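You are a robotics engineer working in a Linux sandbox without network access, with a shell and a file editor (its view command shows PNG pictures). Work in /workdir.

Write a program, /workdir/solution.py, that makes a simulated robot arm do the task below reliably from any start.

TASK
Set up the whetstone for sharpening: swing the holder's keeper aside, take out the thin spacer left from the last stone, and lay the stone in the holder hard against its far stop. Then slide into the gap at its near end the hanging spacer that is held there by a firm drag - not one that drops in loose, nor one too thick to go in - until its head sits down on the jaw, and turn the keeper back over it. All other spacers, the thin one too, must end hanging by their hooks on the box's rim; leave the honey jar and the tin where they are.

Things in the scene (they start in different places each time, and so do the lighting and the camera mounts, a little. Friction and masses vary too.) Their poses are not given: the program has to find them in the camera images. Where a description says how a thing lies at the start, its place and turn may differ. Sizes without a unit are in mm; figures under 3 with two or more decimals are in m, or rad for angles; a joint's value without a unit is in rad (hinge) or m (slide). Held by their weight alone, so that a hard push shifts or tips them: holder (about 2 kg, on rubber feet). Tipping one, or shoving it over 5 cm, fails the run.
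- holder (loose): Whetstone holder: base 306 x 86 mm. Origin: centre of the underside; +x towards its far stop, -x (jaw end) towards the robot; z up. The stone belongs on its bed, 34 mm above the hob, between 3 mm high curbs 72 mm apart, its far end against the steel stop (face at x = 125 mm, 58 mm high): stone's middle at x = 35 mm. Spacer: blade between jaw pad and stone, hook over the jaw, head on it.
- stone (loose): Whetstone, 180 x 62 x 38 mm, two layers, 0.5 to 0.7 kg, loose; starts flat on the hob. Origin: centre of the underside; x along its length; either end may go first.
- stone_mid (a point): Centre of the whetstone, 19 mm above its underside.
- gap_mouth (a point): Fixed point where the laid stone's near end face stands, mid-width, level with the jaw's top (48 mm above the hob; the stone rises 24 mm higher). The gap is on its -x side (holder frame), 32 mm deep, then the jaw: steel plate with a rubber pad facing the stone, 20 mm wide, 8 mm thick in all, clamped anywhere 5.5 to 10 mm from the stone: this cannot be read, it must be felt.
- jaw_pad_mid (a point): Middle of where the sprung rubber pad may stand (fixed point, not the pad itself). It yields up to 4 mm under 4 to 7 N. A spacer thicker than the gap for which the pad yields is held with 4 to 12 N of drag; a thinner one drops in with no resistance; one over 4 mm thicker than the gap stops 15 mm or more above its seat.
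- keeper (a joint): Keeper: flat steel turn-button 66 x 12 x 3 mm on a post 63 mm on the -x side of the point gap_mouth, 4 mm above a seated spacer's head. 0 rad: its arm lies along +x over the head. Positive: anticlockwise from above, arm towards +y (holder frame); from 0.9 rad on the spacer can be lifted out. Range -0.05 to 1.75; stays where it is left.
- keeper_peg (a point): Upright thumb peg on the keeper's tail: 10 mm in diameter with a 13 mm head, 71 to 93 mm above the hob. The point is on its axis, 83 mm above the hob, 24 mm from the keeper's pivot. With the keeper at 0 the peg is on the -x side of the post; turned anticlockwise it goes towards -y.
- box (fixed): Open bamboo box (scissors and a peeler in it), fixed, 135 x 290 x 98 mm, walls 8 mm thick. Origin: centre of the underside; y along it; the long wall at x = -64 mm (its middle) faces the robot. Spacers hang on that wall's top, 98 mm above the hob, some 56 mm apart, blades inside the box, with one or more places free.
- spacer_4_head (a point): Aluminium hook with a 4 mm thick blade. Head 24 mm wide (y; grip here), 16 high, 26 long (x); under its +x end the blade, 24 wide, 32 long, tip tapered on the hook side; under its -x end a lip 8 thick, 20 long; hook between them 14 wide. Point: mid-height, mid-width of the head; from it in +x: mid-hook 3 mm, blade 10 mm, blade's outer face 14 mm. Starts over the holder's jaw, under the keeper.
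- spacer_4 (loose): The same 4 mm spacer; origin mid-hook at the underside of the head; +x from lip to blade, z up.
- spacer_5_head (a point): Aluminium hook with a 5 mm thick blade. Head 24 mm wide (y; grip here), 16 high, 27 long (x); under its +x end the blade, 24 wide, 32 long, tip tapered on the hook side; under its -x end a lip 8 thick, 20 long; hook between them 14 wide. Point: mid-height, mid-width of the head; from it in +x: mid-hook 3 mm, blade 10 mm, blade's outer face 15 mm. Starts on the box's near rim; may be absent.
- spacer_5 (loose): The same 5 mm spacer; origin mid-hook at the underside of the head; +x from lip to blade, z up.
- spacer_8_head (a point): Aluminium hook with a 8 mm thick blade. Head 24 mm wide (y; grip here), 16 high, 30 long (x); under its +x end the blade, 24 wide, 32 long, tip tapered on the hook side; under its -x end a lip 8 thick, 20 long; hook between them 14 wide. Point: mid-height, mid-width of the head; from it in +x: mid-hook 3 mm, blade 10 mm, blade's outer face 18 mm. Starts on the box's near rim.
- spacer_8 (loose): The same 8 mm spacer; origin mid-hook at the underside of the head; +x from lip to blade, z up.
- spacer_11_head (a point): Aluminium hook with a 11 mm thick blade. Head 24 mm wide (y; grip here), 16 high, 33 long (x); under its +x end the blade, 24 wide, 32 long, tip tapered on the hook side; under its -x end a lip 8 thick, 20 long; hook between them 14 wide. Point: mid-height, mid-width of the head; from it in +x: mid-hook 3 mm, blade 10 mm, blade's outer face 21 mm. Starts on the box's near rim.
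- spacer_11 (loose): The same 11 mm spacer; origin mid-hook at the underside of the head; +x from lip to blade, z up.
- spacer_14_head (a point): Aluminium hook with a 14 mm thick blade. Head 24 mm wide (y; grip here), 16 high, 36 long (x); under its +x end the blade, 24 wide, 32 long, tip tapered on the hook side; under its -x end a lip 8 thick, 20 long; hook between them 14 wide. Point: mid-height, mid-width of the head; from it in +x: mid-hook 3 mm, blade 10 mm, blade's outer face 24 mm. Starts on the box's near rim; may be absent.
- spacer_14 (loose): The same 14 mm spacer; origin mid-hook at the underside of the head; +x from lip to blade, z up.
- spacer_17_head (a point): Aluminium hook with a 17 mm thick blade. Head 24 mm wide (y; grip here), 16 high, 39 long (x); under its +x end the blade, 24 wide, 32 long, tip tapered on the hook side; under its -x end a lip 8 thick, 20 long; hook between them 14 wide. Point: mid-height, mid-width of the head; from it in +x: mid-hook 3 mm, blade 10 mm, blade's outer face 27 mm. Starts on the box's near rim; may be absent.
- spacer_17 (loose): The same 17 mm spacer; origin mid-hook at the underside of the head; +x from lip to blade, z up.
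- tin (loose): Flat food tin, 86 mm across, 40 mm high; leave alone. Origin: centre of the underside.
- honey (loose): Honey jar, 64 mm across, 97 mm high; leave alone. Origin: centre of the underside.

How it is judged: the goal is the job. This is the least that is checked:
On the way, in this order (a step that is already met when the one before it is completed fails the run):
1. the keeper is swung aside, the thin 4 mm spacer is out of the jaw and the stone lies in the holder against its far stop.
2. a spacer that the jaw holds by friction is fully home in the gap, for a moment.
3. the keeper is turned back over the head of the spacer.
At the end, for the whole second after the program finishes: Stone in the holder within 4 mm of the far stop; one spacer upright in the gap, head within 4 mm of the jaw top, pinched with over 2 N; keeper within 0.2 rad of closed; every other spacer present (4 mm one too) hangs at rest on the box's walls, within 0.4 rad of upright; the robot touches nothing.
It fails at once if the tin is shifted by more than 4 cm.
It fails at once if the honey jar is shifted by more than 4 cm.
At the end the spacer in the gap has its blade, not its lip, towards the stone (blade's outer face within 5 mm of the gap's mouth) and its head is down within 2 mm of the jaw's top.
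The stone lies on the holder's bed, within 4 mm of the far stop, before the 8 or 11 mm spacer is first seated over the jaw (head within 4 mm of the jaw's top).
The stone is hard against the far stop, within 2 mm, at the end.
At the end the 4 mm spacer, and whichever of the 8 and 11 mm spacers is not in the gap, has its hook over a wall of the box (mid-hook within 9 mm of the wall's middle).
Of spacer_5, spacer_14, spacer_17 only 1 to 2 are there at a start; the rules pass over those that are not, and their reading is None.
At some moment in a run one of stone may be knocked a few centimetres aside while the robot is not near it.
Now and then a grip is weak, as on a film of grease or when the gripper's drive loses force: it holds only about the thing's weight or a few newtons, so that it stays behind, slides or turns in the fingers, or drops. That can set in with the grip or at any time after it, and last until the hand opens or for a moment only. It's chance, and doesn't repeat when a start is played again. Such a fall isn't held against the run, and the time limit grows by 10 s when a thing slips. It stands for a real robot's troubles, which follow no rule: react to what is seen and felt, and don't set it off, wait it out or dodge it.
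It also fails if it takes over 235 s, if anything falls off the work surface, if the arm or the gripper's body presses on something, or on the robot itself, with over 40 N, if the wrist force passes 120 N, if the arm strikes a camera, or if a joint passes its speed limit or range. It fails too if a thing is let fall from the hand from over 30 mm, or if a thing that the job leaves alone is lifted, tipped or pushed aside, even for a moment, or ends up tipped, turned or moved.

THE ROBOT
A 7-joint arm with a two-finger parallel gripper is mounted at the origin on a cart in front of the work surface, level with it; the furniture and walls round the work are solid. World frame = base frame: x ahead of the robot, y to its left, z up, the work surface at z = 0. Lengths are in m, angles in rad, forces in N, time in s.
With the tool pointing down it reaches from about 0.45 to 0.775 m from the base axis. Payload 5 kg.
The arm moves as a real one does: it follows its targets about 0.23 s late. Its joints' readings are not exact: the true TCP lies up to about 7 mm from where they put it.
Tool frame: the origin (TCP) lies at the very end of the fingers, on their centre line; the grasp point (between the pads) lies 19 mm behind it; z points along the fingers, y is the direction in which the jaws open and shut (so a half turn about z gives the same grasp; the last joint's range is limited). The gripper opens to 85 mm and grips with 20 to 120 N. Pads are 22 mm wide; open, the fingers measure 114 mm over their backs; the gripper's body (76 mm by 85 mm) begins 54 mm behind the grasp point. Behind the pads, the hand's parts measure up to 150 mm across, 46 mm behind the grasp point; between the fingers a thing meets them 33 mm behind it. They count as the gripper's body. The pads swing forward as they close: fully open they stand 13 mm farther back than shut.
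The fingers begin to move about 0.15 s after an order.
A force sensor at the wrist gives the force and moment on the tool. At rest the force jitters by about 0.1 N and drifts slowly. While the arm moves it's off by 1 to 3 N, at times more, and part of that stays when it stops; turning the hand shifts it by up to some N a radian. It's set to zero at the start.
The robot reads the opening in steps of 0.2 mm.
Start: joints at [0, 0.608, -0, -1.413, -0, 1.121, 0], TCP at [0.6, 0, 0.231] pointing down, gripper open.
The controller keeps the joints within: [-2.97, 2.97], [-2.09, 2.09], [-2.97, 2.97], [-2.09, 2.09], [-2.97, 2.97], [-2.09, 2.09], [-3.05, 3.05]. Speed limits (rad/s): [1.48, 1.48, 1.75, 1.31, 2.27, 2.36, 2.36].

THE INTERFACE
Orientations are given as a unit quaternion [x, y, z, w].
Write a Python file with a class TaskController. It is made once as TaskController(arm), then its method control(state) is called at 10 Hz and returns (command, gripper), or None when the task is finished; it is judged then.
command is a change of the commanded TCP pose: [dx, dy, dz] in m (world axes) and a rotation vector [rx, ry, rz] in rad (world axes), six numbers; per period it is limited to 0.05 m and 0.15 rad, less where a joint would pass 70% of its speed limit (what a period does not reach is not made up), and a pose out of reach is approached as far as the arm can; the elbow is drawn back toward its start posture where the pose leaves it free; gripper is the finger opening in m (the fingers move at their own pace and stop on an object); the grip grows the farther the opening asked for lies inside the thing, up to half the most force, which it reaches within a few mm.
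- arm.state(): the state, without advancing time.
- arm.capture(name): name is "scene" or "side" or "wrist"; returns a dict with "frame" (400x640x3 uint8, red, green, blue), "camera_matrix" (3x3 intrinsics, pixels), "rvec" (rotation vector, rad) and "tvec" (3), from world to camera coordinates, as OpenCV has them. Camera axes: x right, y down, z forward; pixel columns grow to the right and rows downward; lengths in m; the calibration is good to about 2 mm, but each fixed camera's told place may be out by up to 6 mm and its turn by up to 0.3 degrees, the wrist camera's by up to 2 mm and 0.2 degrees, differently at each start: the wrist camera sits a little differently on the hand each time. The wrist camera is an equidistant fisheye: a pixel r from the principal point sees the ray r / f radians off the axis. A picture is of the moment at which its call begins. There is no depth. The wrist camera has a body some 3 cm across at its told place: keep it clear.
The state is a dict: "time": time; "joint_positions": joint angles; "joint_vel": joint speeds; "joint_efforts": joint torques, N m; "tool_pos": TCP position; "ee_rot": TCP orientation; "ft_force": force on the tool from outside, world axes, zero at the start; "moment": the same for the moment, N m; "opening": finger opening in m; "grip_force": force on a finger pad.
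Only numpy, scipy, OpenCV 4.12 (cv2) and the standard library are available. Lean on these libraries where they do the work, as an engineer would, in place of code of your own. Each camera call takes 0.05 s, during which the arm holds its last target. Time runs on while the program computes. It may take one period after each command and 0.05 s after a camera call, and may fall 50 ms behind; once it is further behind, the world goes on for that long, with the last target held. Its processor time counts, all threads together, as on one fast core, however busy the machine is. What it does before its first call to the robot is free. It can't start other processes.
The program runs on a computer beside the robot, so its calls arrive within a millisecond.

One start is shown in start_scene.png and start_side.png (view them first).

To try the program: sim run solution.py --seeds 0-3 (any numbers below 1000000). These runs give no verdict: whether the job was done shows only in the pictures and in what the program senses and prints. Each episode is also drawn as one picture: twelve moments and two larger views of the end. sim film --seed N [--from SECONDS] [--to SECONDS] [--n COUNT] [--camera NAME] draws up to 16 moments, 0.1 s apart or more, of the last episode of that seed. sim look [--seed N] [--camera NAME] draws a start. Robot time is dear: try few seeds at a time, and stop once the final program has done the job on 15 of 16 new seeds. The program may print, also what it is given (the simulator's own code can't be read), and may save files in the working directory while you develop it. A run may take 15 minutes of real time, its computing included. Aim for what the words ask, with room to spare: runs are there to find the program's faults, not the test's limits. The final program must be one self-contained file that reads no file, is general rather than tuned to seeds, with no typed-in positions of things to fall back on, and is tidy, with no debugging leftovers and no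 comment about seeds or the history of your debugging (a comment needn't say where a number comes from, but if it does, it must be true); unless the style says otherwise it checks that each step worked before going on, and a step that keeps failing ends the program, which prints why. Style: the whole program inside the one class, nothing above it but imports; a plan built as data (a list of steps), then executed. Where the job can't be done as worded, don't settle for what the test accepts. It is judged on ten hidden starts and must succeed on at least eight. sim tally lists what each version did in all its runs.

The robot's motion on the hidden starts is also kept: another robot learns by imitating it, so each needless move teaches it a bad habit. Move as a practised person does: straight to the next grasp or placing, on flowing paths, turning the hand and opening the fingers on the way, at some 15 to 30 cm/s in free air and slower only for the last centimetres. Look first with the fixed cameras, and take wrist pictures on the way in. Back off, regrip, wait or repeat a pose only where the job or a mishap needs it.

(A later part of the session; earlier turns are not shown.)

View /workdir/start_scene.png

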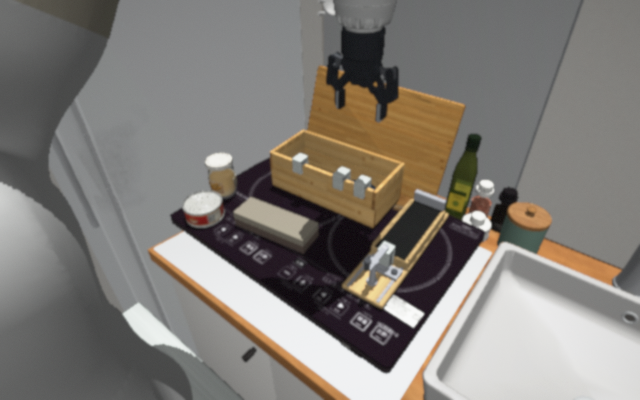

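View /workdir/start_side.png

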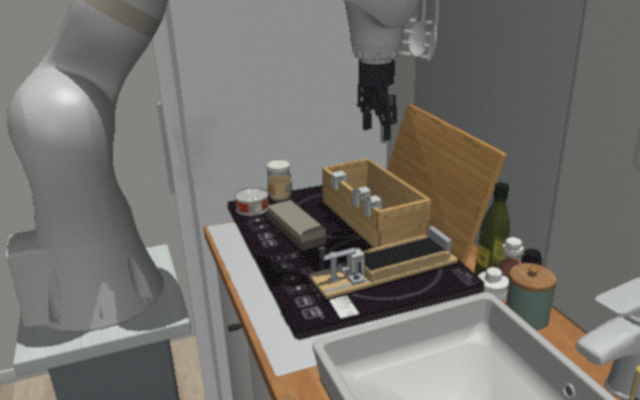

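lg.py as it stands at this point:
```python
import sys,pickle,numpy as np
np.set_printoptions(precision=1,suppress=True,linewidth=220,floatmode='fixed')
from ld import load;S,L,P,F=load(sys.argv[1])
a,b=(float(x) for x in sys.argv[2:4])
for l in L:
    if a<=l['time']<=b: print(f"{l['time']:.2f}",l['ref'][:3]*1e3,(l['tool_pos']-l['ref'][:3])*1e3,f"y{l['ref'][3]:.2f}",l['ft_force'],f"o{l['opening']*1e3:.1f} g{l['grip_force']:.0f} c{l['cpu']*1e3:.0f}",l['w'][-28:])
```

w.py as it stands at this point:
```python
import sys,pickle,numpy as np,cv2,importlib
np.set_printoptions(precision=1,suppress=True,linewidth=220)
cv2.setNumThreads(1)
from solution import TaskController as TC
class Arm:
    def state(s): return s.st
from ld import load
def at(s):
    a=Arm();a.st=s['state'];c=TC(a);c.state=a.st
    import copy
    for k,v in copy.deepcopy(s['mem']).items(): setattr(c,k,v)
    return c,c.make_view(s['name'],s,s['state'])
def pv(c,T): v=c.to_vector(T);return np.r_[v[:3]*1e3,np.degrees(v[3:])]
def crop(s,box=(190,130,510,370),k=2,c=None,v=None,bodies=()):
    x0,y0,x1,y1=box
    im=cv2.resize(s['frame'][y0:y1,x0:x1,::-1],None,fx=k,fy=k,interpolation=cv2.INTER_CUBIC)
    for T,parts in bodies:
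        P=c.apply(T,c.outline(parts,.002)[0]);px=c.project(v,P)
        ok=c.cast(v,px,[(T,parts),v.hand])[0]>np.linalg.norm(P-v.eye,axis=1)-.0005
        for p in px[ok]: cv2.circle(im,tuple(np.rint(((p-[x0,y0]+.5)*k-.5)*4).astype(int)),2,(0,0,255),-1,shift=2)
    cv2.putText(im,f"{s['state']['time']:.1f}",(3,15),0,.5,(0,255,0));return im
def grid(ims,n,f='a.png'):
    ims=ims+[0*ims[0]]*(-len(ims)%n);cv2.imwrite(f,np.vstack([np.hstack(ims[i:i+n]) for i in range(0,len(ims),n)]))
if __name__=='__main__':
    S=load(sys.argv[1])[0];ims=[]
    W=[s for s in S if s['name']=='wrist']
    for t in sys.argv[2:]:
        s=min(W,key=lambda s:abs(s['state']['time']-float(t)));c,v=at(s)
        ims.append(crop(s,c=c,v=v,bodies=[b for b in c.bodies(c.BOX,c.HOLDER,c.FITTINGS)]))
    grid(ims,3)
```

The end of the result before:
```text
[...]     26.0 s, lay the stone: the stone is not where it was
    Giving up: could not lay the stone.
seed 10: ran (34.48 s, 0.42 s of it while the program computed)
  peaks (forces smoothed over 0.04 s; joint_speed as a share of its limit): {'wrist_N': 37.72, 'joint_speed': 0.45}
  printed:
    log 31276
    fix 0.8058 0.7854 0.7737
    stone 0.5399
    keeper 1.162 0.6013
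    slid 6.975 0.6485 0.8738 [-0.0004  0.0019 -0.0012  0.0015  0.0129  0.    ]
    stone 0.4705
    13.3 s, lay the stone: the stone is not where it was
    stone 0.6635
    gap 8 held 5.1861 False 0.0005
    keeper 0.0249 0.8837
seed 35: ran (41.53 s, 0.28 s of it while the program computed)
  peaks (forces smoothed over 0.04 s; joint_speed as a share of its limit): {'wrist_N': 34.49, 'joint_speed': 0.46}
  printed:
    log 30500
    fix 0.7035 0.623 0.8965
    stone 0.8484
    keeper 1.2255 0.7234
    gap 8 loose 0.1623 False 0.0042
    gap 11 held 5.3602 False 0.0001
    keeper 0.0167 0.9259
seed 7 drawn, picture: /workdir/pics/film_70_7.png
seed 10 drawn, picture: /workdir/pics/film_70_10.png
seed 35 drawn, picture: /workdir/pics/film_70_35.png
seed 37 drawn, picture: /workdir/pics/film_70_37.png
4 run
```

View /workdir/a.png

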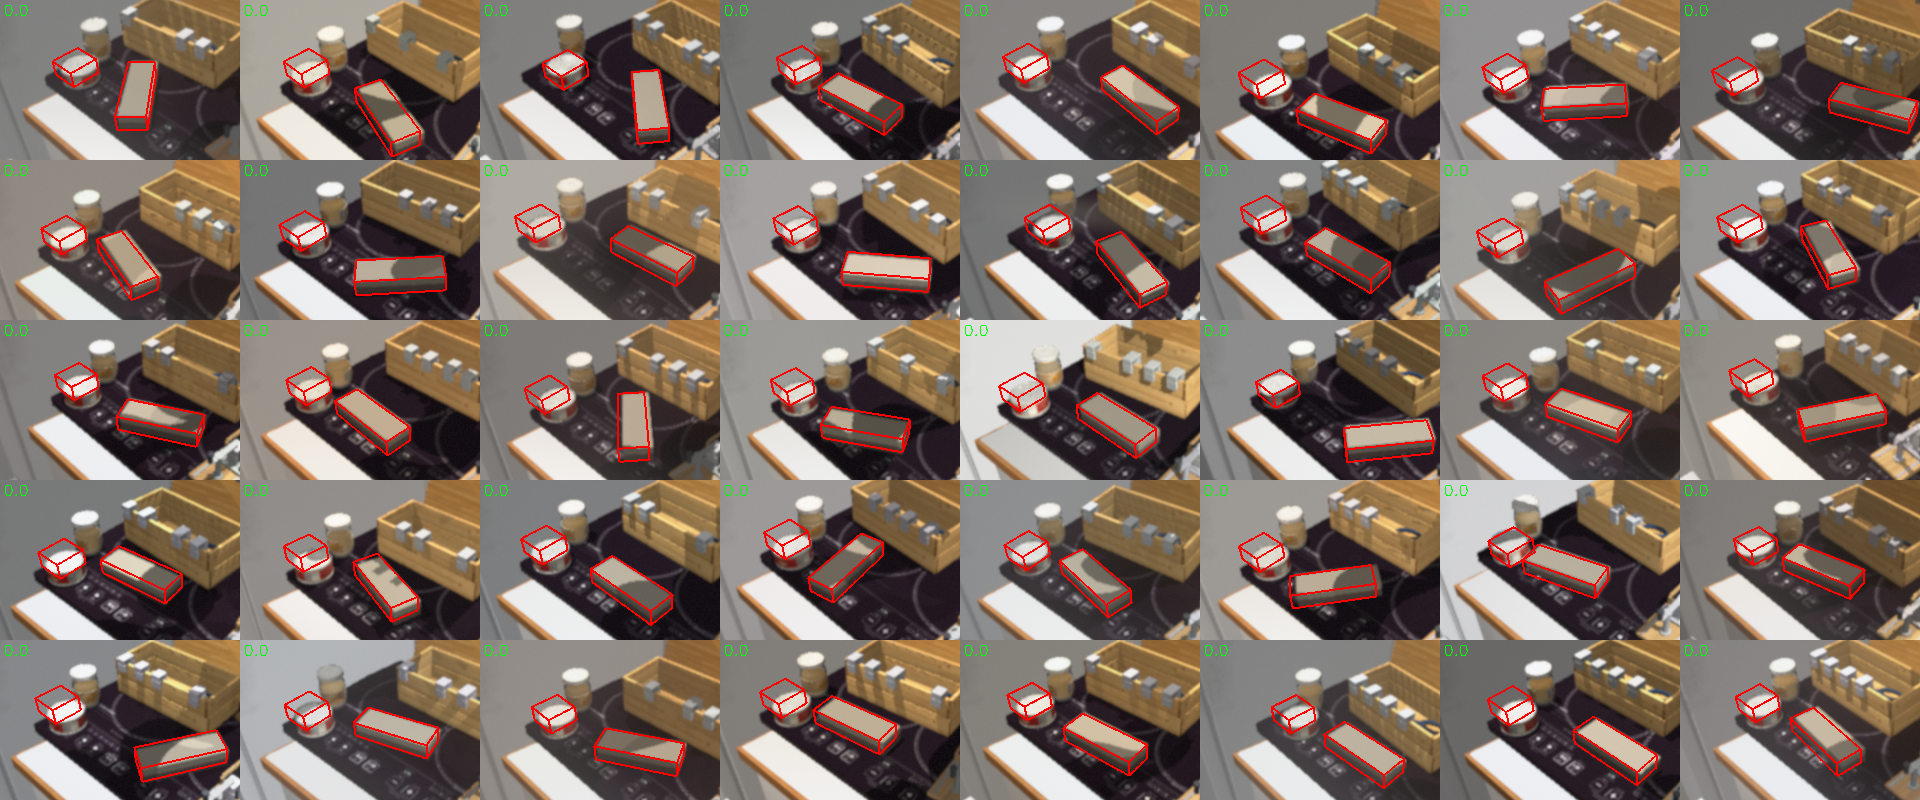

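```bash
cd /workdir; python3 lg.py 30828 11.8 15.5 | cut -c1-135;  python3 lg.py 31276 9 14 | cut -c1-135; python3 - <<'E'
from w import *
S,L,P,F=load(30828);c,_=at(S[-1])
for i,p,T0,r in F:
    if p==(-90,90) and 9<S[i]['state']['time']<19: print(round(S[i]['state']['time'],2),S[i]['name'],pv(c,T0),pv(c,r.pose),round(r.seen,2))
E
```

```text
11.86 [506.6  -8.4  49.8] [ 0.7  1.3 30.1] y-1.26 [-0.4 -0.4 -0.1] o16.0 g0 c0 slide_stone_clear/reach/move
11.96 [506.9  -8.6  40.4] [ 0.0  0.5 30.1] y-1.26 [ 0.2 -0.1 -0.1] o16.0 g0 c122 slide_stone_clear/reach/move
12.11 [506.9  -8.6  40.4] [-0.1  0.2 18.3] y-1.26 [-0.1 -0.1  0.2] o16.0 g0 c2 lide_stone_clear/reach/pause
12.21 [506.9  -8.6  40.4] [-0.1  0.1 11.2] y-1.26 [ 0.2 -0.2  0.2] o16.0 g0 c0 lide_stone_clear/reach/pause
12.31 [506.9  -8.6  39.7] [-0.1  0.0  6.2] y-1.26 [-0.1 -0.3 -0.5] o16.0 g0 c1 slide_stone_clear/feel/nudge
12.41 [506.9  -8.6  39.0] [-0.1 -0.0  3.3] y-1.26 [-0.2 -0.4 -0.5] o16.0 g0 c0 slide_stone_clear/feel/nudge
12.51 [506.9  -8.6  38.3] [-0.0 -0.0  2.6] y-1.26 [-0.3 -0.5  0.0] o16.0 g0 c0 slide_stone_clear/feel/nudge
12.61 [506.9  -8.6  37.6] [-0.0 -0.0  2.4] y-1.26 [-0.0 -0.4 -0.1] o16.0 g0 c0 slide_stone_clear/feel/nudge
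12.71 [506.9  -8.6  36.9] [-0.0 -0.0  2.4] y-1.26 [-0.2 -0.2  0.1] o16.0 g0 c0 slide_stone_clear/feel/nudge
12.81 [506.9  -8.6  36.2] [-0.0 -0.0  2.4] y-1.26 [-0.1 -0.3  0.1] o16.0 g0 c0 slide_stone_clear/feel/nudge
12.91 [506.9  -8.6  35.5] [-0.0 -0.0  2.4] y-1.26 [-0.1 -0.1  0.2] o16.0 g0 c0 slide_stone_clear/feel/nudge
13.01 [506.9  -8.6  34.8] [-0.0 -0.0  2.4] y-1.26 [-0.1 -0.4  0.1] o16.0 g0 c0 slide_stone_clear/feel/nudge
13.11 [506.9  -8.6  36.8] [ 0.1 -0.0  0.0] y-1.26 [-7.0 -0.0 31.2] o16.0 g15 c0 slide_stone_clear/feel/pause
13.21 [503.2  -8.6  36.9] [ 3.8  0.0 -0.2] y-1.26 [-10.3   0.0  42.9] o16.0 g21 c0 tone/slide_stone_clear/nudge
13.31 [499.6  -8.6  36.9] [ 7.3 -0.0 -0.1] y-1.26 [-4.5 -0.1 27.8] o16.0 g14 c0 tone/slide_stone_clear/nudge
13.41 [495.9  -8.6  36.9] [10.6 -0.0  0.0] y-1.26 [ 6.7 -0.1  8.6] o16.0 g4 c0 tone/slide_stone_clear/nudge
13.51 [492.2  -8.6  36.8] [12.1 -0.0  0.2] y-1.26 [ 4.2 -0.3  5.5] o16.0 g3 c0 tone/slide_stone_clear/nudge
13.61 [488.6  -8.6  36.7] [12.5 -0.0  0.3] y-1.26 [ 3.2 -0.3  4.2] o16.0 g2 c0 tone/slide_stone_clear/nudge
13.71 [484.9  -8.6  36.7] [12.7 -0.0  0.3] y-1.26 [ 2.9 -0.6  4.2] o16.0 g2 c0 tone/slide_stone_clear/nudge
13.81 [484.9  -8.6  36.6] [ 9.2 -0.0  0.4] y-1.26 [ 4.0 -0.6  5.5] o16.0 g3 c0 tone/slide_stone_clear/nudge
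13.91 [484.9  -8.6  36.5] [ 5.9 -0.0  0.5] y-1.26 [ 4.6 -0.3  6.3] o16.0 g3 c0 tone/slide_stone_clear/nudge
14.01 [484.9  -8.6  36.5] [ 3.4 -0.0  0.5] y-1.26 [ 5.1 -0.3  7.3] o16.0 g4 c2 tone/slide_stone_clear/nudge
14.11 [484.9  -8.6  42.5] [ 2.0 -0.0 -5.5] y-1.26 [ 6.5 -0.5  9.0] o16.0 g5 c0 stone/slide_stone_clear/move
14.21 [484.9  -8.6  48.5] [  0.9  -0.0 -11.3] y-1.26 [ 0.4 -0.6  1.1] o16.0 g1 c0 stone/slide_stone_clear/move
14.31 [484.9  -8.6  48.5] [  0.1   0.0 -10.0] y-1.26 [-0.3 -0.4 -0.6] o16.0 g0 c0 tone/slide_stone_clear/pause
14.41 [484.9  -8.6  48.5] [ 0.1  0.0 -6.9] y-1.26 [ 0.2 -0.3 -0.3] o16.0 g0 c0 tone/slide_stone_clear/pause
14.51 [484.9  -8.6  48.5] [ 0.1  0.0 -3.6] y-1.26 [-0.2 -0.5  0.0] o21.9 g0 c0 tone/slide_stone_clear/pause
14.61 [484.9  -8.6  64.0] [  0.1   0.0 -17.0] y-1.26 [-0.2 -0.4 -0.2] o36.8 g0 c287 slide_stone_clear/reach/move
14.91 [484.9  -8.6  79.6] [ -0.0  -0.0 -30.4] y-1.26 [-0.0 -0.5 -0.2] o73.0 g0 c0 slide_stone_clear/reach/move
15.01 [499.8  -8.3  82.0] [-15.0  -0.3 -28.4] y-1.26 [ 0.0 -0.5 -0.9] o73.0 g0 c0 slide_stone_clear/reach/move
15.11 [507.3  -8.1  77.1] [-21.5  -0.4 -15.4] y-1.26 [-0.6 -0.5 -0.0] o73.0 g0 c0 slide_stone_clear/reach/move
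15.21 [507.0  -8.4  67.2] [-17.3  -0.0   3.3] y-1.26 [-0.3 -0.4  0.3] o67.3 g0 c71 slide_stone_clear/reach/move
15.36 [507.0  -8.4  58.5] [-9.1  0.2 18.8] y-1.26 [-0.2 -0.5  1.3] o45.1 g0 c0 slide_stone_clear/reach/move
15.46 [507.0  -8.4  49.7] [-3.9  0.2 25.6] y-1.26 [ 0.5 -0.0  0.6] o29.7 g0 c0 slide_stone_clear/reach/move
9.03 [555.4 -35.1 130.0] [ 17.3 -21.4  -3.4] y-0.32 [ 0.5 -0.2  0.3] o17.4 g0 c111 slide_stone_clear/reach/move
9.18 [549.6 -28.1 130.0] [ 17.1 -20.5  -0.6] y-0.42 [ 0.6 -0.3 -0.0] o16.0 g0 c0 slide_stone_clear/reach/move
9.28 [543.8 -21.2 130.1] [ 18.2 -21.7  -0.1] y-0.52 [ 0.0 -0.2 -0.5] o16.0 g0 c0 slide_stone_clear/reach/move
9.38 [538.2 -13.9 129.9] [ 18.8 -22.7   0.1] y-0.61 [-0.3 -0.8  0.0] o16.0 g0 c145 slide_stone_clear/reach/move
9.53 [532.4  -7.0 129.9] [ 17.2 -20.9   0.1] y-0.71 [0.1 0.3 0.0] o16.0 g0 c0 slide_stone_clear/reach/move
9.63 [526.7   0.0 129.9] [ 18.2 -22.0   0.1] y-0.81 [0.4 0.5 0.2] o16.0 g0 c0 slide_stone_clear/reach/move
9.73 [521.2   6.9 129.6] [ 18.5 -22.6   0.3] y-0.91 [ 0.5 -0.2  0.2] o16.0 g0 c84 slide_stone_clear/reach/move
9.88 [515.5  13.9 129.6] [ 17.0 -20.6   0.2] y-1.01 [-0.4 -0.2 -0.2] o16.0 g0 c0 slide_stone_clear/reach/move
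9.98 [509.8  20.9 129.6] [ 17.9 -21.8   0.2] y-1.11 [-0.0  0.1 -0.5] o16.0 g0 c0 slide_stone_clear/reach/move
10.08 [504.4  27.6 128.9] [ 18.3 -22.3   0.8] y-1.21 [-0.3 -0.9  0.0] o16.0 g0 c70 slide_stone_clear/reach/move
10.23 [498.7  34.6 128.8] [ 16.9 -20.5   0.8] y-1.31 [-0.3 -0.4  0.4] o16.0 g0 c0 slide_stone_clear/reach/move
10.33 [495.0  39.3 120.2] [ 15.9 -19.4   9.1] y-1.38 [ 0.4 -0.5 -0.2] o16.0 g0 c0 slide_stone_clear/reach/move
10.43 [493.1  42.1 103.8] [ 12.9 -16.1  24.8] y-1.41 [ 0.7 -0.7  0.2] o16.0 g0 c76 slide_stone_clear/reach/move
10.58 [491.0  44.9  88.2] [  8.7 -11.1  36.5] y-1.45 [0.3 0.1 0.5] o16.0 g0 c0 slide_stone_clear/reach/move
10.68 [489.9  46.4  75.7] [ 6.8 -8.5 42.3] y-1.48 [-0.5 -0.4  0.9] o16.0 g0 c0 slide_stone_clear/reach/move
10.78 [490.4  46.0  66.5] [ 3.9 -4.7 40.4] y-1.48 [-0.5  0.1  1.4] o16.0 g0 c61 slide_stone_clear/reach/move
10.93 [490.4  46.0  57.5] [ 1.4 -1.6 31.8] y-1.48 [ 0.2  0.5 -0.5] o16.0 g0 c0 slide_stone_clear/reach/move
11.03 [490.4  46.0  48.6] [ 0.6 -0.4 30.5] y-1.48 [-0.1 -0.0 -1.1] o16.0 g0 c0 slide_stone_clear/reach/move
11.13 [490.6  45.9  39.1] [ 0.1  0.1 30.4] y-1.48 [0.8 0.2 0.6] o16.0 g0 c64 slide_stone_clear/reach/move
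11.28 [490.6  45.9  39.1] [ 0.0  0.0 18.4] y-1.48 [ 0.3 -0.1  0.1] o16.0 g0 c0 lide_stone_clear/reach/pause
11.38 [490.6  45.9  39.1] [ 0.0 -0.0 11.2] y-1.48 [ 0.2  0.1 -0.1] o16.0 g0 c0 lide_stone_clear/reach/pause
11.48 [490.6  45.9  38.4] [-0.0 -0.0  6.2] y-1.48 [ 0.4 -0.0 -0.4] o16.0 g0 c0 slide_stone_clear/feel/nudge
11.58 [490.6  45.9  37.7] [-0.0 -0.1  3.4] y-1.48 [ 0.5 -0.0 -0.3] o16.0 g0 c0 slide_stone_clear/feel/nudge
11.68 [490.6  45.9  37.0] [-0.0 -0.0  2.6] y-1.48 [ 0.2  0.1 -0.1] o16.0 g0 c0 slide_stone_clear/feel/nudge
11.78 [490.6  45.9  36.3] [-0.0 -0.0  2.4] y-1.48 [0.4 0.4 0.1] o16.0 g0 c0 slide_stone_clear/feel/nudge
11.88 [490.6  45.9  35.6] [-0.0 -0.0  2.4] y-1.48 [0.3 0.2 0.1] o16.0 g0 c0 slide_stone_clear/feel/nudge
11.98 [490.6  45.9  34.9] [-0.0 -0.0  2.4] y-1.48 [0.4 0.2 0.0] o16.0 g0 c1 slide_stone_clear/feel/nudge
12.08 [490.6  45.9  36.8] [ 0.0 -0.0  0.0] y-1.48 [-4.6 -0.3 25.5] o16.0 g13 c0 slide_stone_clear/feel/pause
12.18 [487.3  45.9  36.9] [ 3.4  0.0 -0.2] y-1.48 [-8.4 -0.7 38.7] o16.0 g19 c0 tone/slide_stone_clear/nudge
12.28 [484.0  45.9  36.9] [ 6.7 -0.0 -0.1] y-1.48 [-3.5 -0.5 25.4] o16.0 g13 c0 tone/slide_stone_clear/nudge
12.38 [480.6  45.9  36.8] [ 9.6 -0.0  0.1] y-1.48 [ 7.3 -0.0  8.6] o16.0 g4 c0 tone/slide_stone_clear/nudge
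12.48 [480.6  45.9  36.8] [ 7.7 -0.0  0.2] y-1.48 [4.4 0.2 5.3] o16.0 g3 c1 tone/slide_stone_clear/nudge
12.58 [480.6  45.9  36.7] [ 4.9 -0.0  0.3] y-1.48 [3.4 0.2 4.4] o16.0 g2 c0 tone/slide_stone_clear/nudge
12.68 [480.6  45.9  36.6] [ 2.7 -0.0  0.4] y-1.48 [ 3.7 -0.0  4.3] o16.0 g2 c0 tone/slide_stone_clear/nudge
12.78 [480.6  45.9  42.6] [ 1.4  0.0 -5.6] y-1.48 [4.4 0.2 5.9] o16.0 g3 c0 stone/slide_stone_clear/move
12.88 [480.6  45.9  48.6] [  0.6   0.0 -11.4] y-1.48 [ 0.2  0.1 -0.2] o16.0 g0 c0 stone/slide_stone_clear/move
12.98 [480.6  45.9  48.6] [  0.1   0.0 -10.0] y-1.48 [ 0.6  0.0 -0.4] o16.0 g0 c0 tone/slide_stone_clear/pause
13.08 [480.6  45.9  48.6] [ 0.0  0.0 -6.9] y-1.48 [ 0.4  0.4 -0.3] o16.0 g0 c0 tone/slide_stone_clear/pause
13.18 [480.6  45.9  48.6] [ 0.1  0.0 -3.6] y-1.48 [0.3 0.4 0.2] o21.9 g0 c0 tone/slide_stone_clear/pause
13.28 [480.6  45.9  63.9] [  0.1   0.0 -16.7] y-1.48 [0.4 0.2 0.2] o36.8 g0 c289 _stone/pick_stone/reach/move
13.68 [480.6  45.9  79.2] [ -0.1  -0.0 -29.8] y-1.48 [ 0.2  0.3 -0.9] o73.0 g0 c0 _stone/pick_stone/reach/move
13.78 [488.0  46.0  88.0] [ -7.4  -0.1 -34.3] y-1.48 [ 0.3 -0.0 -1.1] o73.0 g0 c0 _stone/pick_stone/reach/move
13.88 [489.4  45.9  78.8] [ -8.4   0.1 -16.8] y-1.48 [ 0.1  0.3 -1.2] o73.0 g0 c97 _stone/pick_stone/reach/move
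9.71 scene [505.8  -8.6  -0.  107.9  -0.    0. ] [503.9 -14.7  -0.  107.3  -0.   -0. ] 0.55
9.71 scene [503.9 -14.7  -0.  107.3  -0.   -0. ] [503.8 -15.   -0.  107.3  -0.   -0. ] 0.59
9.86 wrist [505.8  -8.6  -0.  -72.1   0.   -0. ] [506.2  -8.5  -0.  -72.3   0.   -0. ] 0.91
10.21 wrist [506.2  -8.5  -0.  -72.3   0.   -0. ] [506.2  -9.5  -0.4 -72.2   0.   -0. ] 0.79
10.56 wrist [506.2  -9.5  -0.4 -72.2   0.   -0. ] [506.1  -8.7  -0.7 -72.    0.   -0. ] 0.83
10.91 wrist [506.1  -8.7  -0.7 -72.    0.   -0. ] [506.1  -8.7  -1.3 -72.    0.   -0. ] 0.78
11.26 wrist [506.1  -8.7  -1.3 -72.    0.   -0. ] [506.4  -8.6  -1.4 -72.2   0.   -0. ] 0.63
11.61 wrist [506.4  -8.6  -1.4 -72.2   0.   -0. ] [506.6  -8.4  -1.2 -72.1   0.   -0. ] 0.99
11.96 wrist [506.6  -8.4  -1.2 -72.1   0.   -0. ] [506.9  -8.6  -1.6 -72.1   0.   -0. ] 0.97
14.61 wrist [486.9  -8.7  -1.6 -72.1   0.   -0. ] [487.1  -8.6  -1.6 -72.1   0.   -0. ] 0.04
14.76 wrist [505.  -15.    0.  108.9   0.    0. ] [504.2 -14.8  -0.  107.7  -0.   -0. ] 0.55
14.76 wrist [510.  -30.    0.  108.9   0.    0. ] [504.5 -16.1   0.  107.7   0.   -0. ] 0.51
14.76 wrist [490.  -15.    0.  120.3   0.    0. ] [490.8 -15.2  -0.  119.2  -0.    0. ] 0.18
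14.76 wrist [520.  -60.    0.  103.1   0.    0. ] [518.  -57.8  -0.  104.2   0.    0. ] 0.41
14.76 wrist [515.  -45.    0.  108.9   0.    0. ] [515.  -47.2  -0.  108.   -0.   -0. ] 0.43
14.76 wrist [504.2 -14.8  -0.  107.7  -0.   -0. ] [504.3 -14.9  -0.  107.6  -0.   -0. ] 0.51
14.76 wrist [504.3 -14.9  -0.  107.6  -0.   -0. ] [507.3  -8.1  -0.  108.   -0.   -0. ] 0.71
15.21 wrist [507.3  -8.1  -0.  -72.    0.    0. ] [507.   -8.4  -1.1 -72.1   0.    0. ] 0.97
15.56 wrist [507.   -8.4  -1.1 -72.1   0.    0. ] [507.1  -8.4  -1.3 -72.1   0.    0. ] 0.95
18.21 wrist [487.   -8.4  -1.3 -72.1   0.    0. ] [487.5  -8.3  -1.3 -72.1   0.    0. ] 0.04
18.36 wrist [505.  -15.    0.  108.9   0.    0. ] [504.4 -14.7  -0.  107.6  -0.   -0. ] 0.55
18.36 wrist [510.  -30.    0.  108.9   0.    0. ] [504.6 -16.1   0.  107.6   0.    0. ] 0.51
18.36 wrist [490.  -15.    0.  120.3   0.    0. ] [493.7 -16.2   0.  118.7  -0.    0. ] 0.18
18.36 wrist [520.  -60.    0.  103.1   0.    0. ] [518.2 -60.4  -0.  104.9   0.    0. ] 0.42
18.36 wrist [515.  -45.    0.  108.9   0.    0. ] [514.8 -47.3  -0.  107.8  -0.    0. ] 0.43
18.36 wrist [504.4 -14.7  -0.  107.6  -0.   -0. ] [504.5 -14.8  -0.  107.5  -0.   -0. ] 0.54
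18.36 wrist [504.5 -14.8  -0.  107.5  -0.   -0. ] [507.3  -8.1  -0.  107.9  -0.    0. ] 0.71
18.81 wrist [507.3  -8.1  -0.  -72.1   0.   -0. ] [507.1  -8.4  -0.9 -72.    0.   -0. ] 0.97
```

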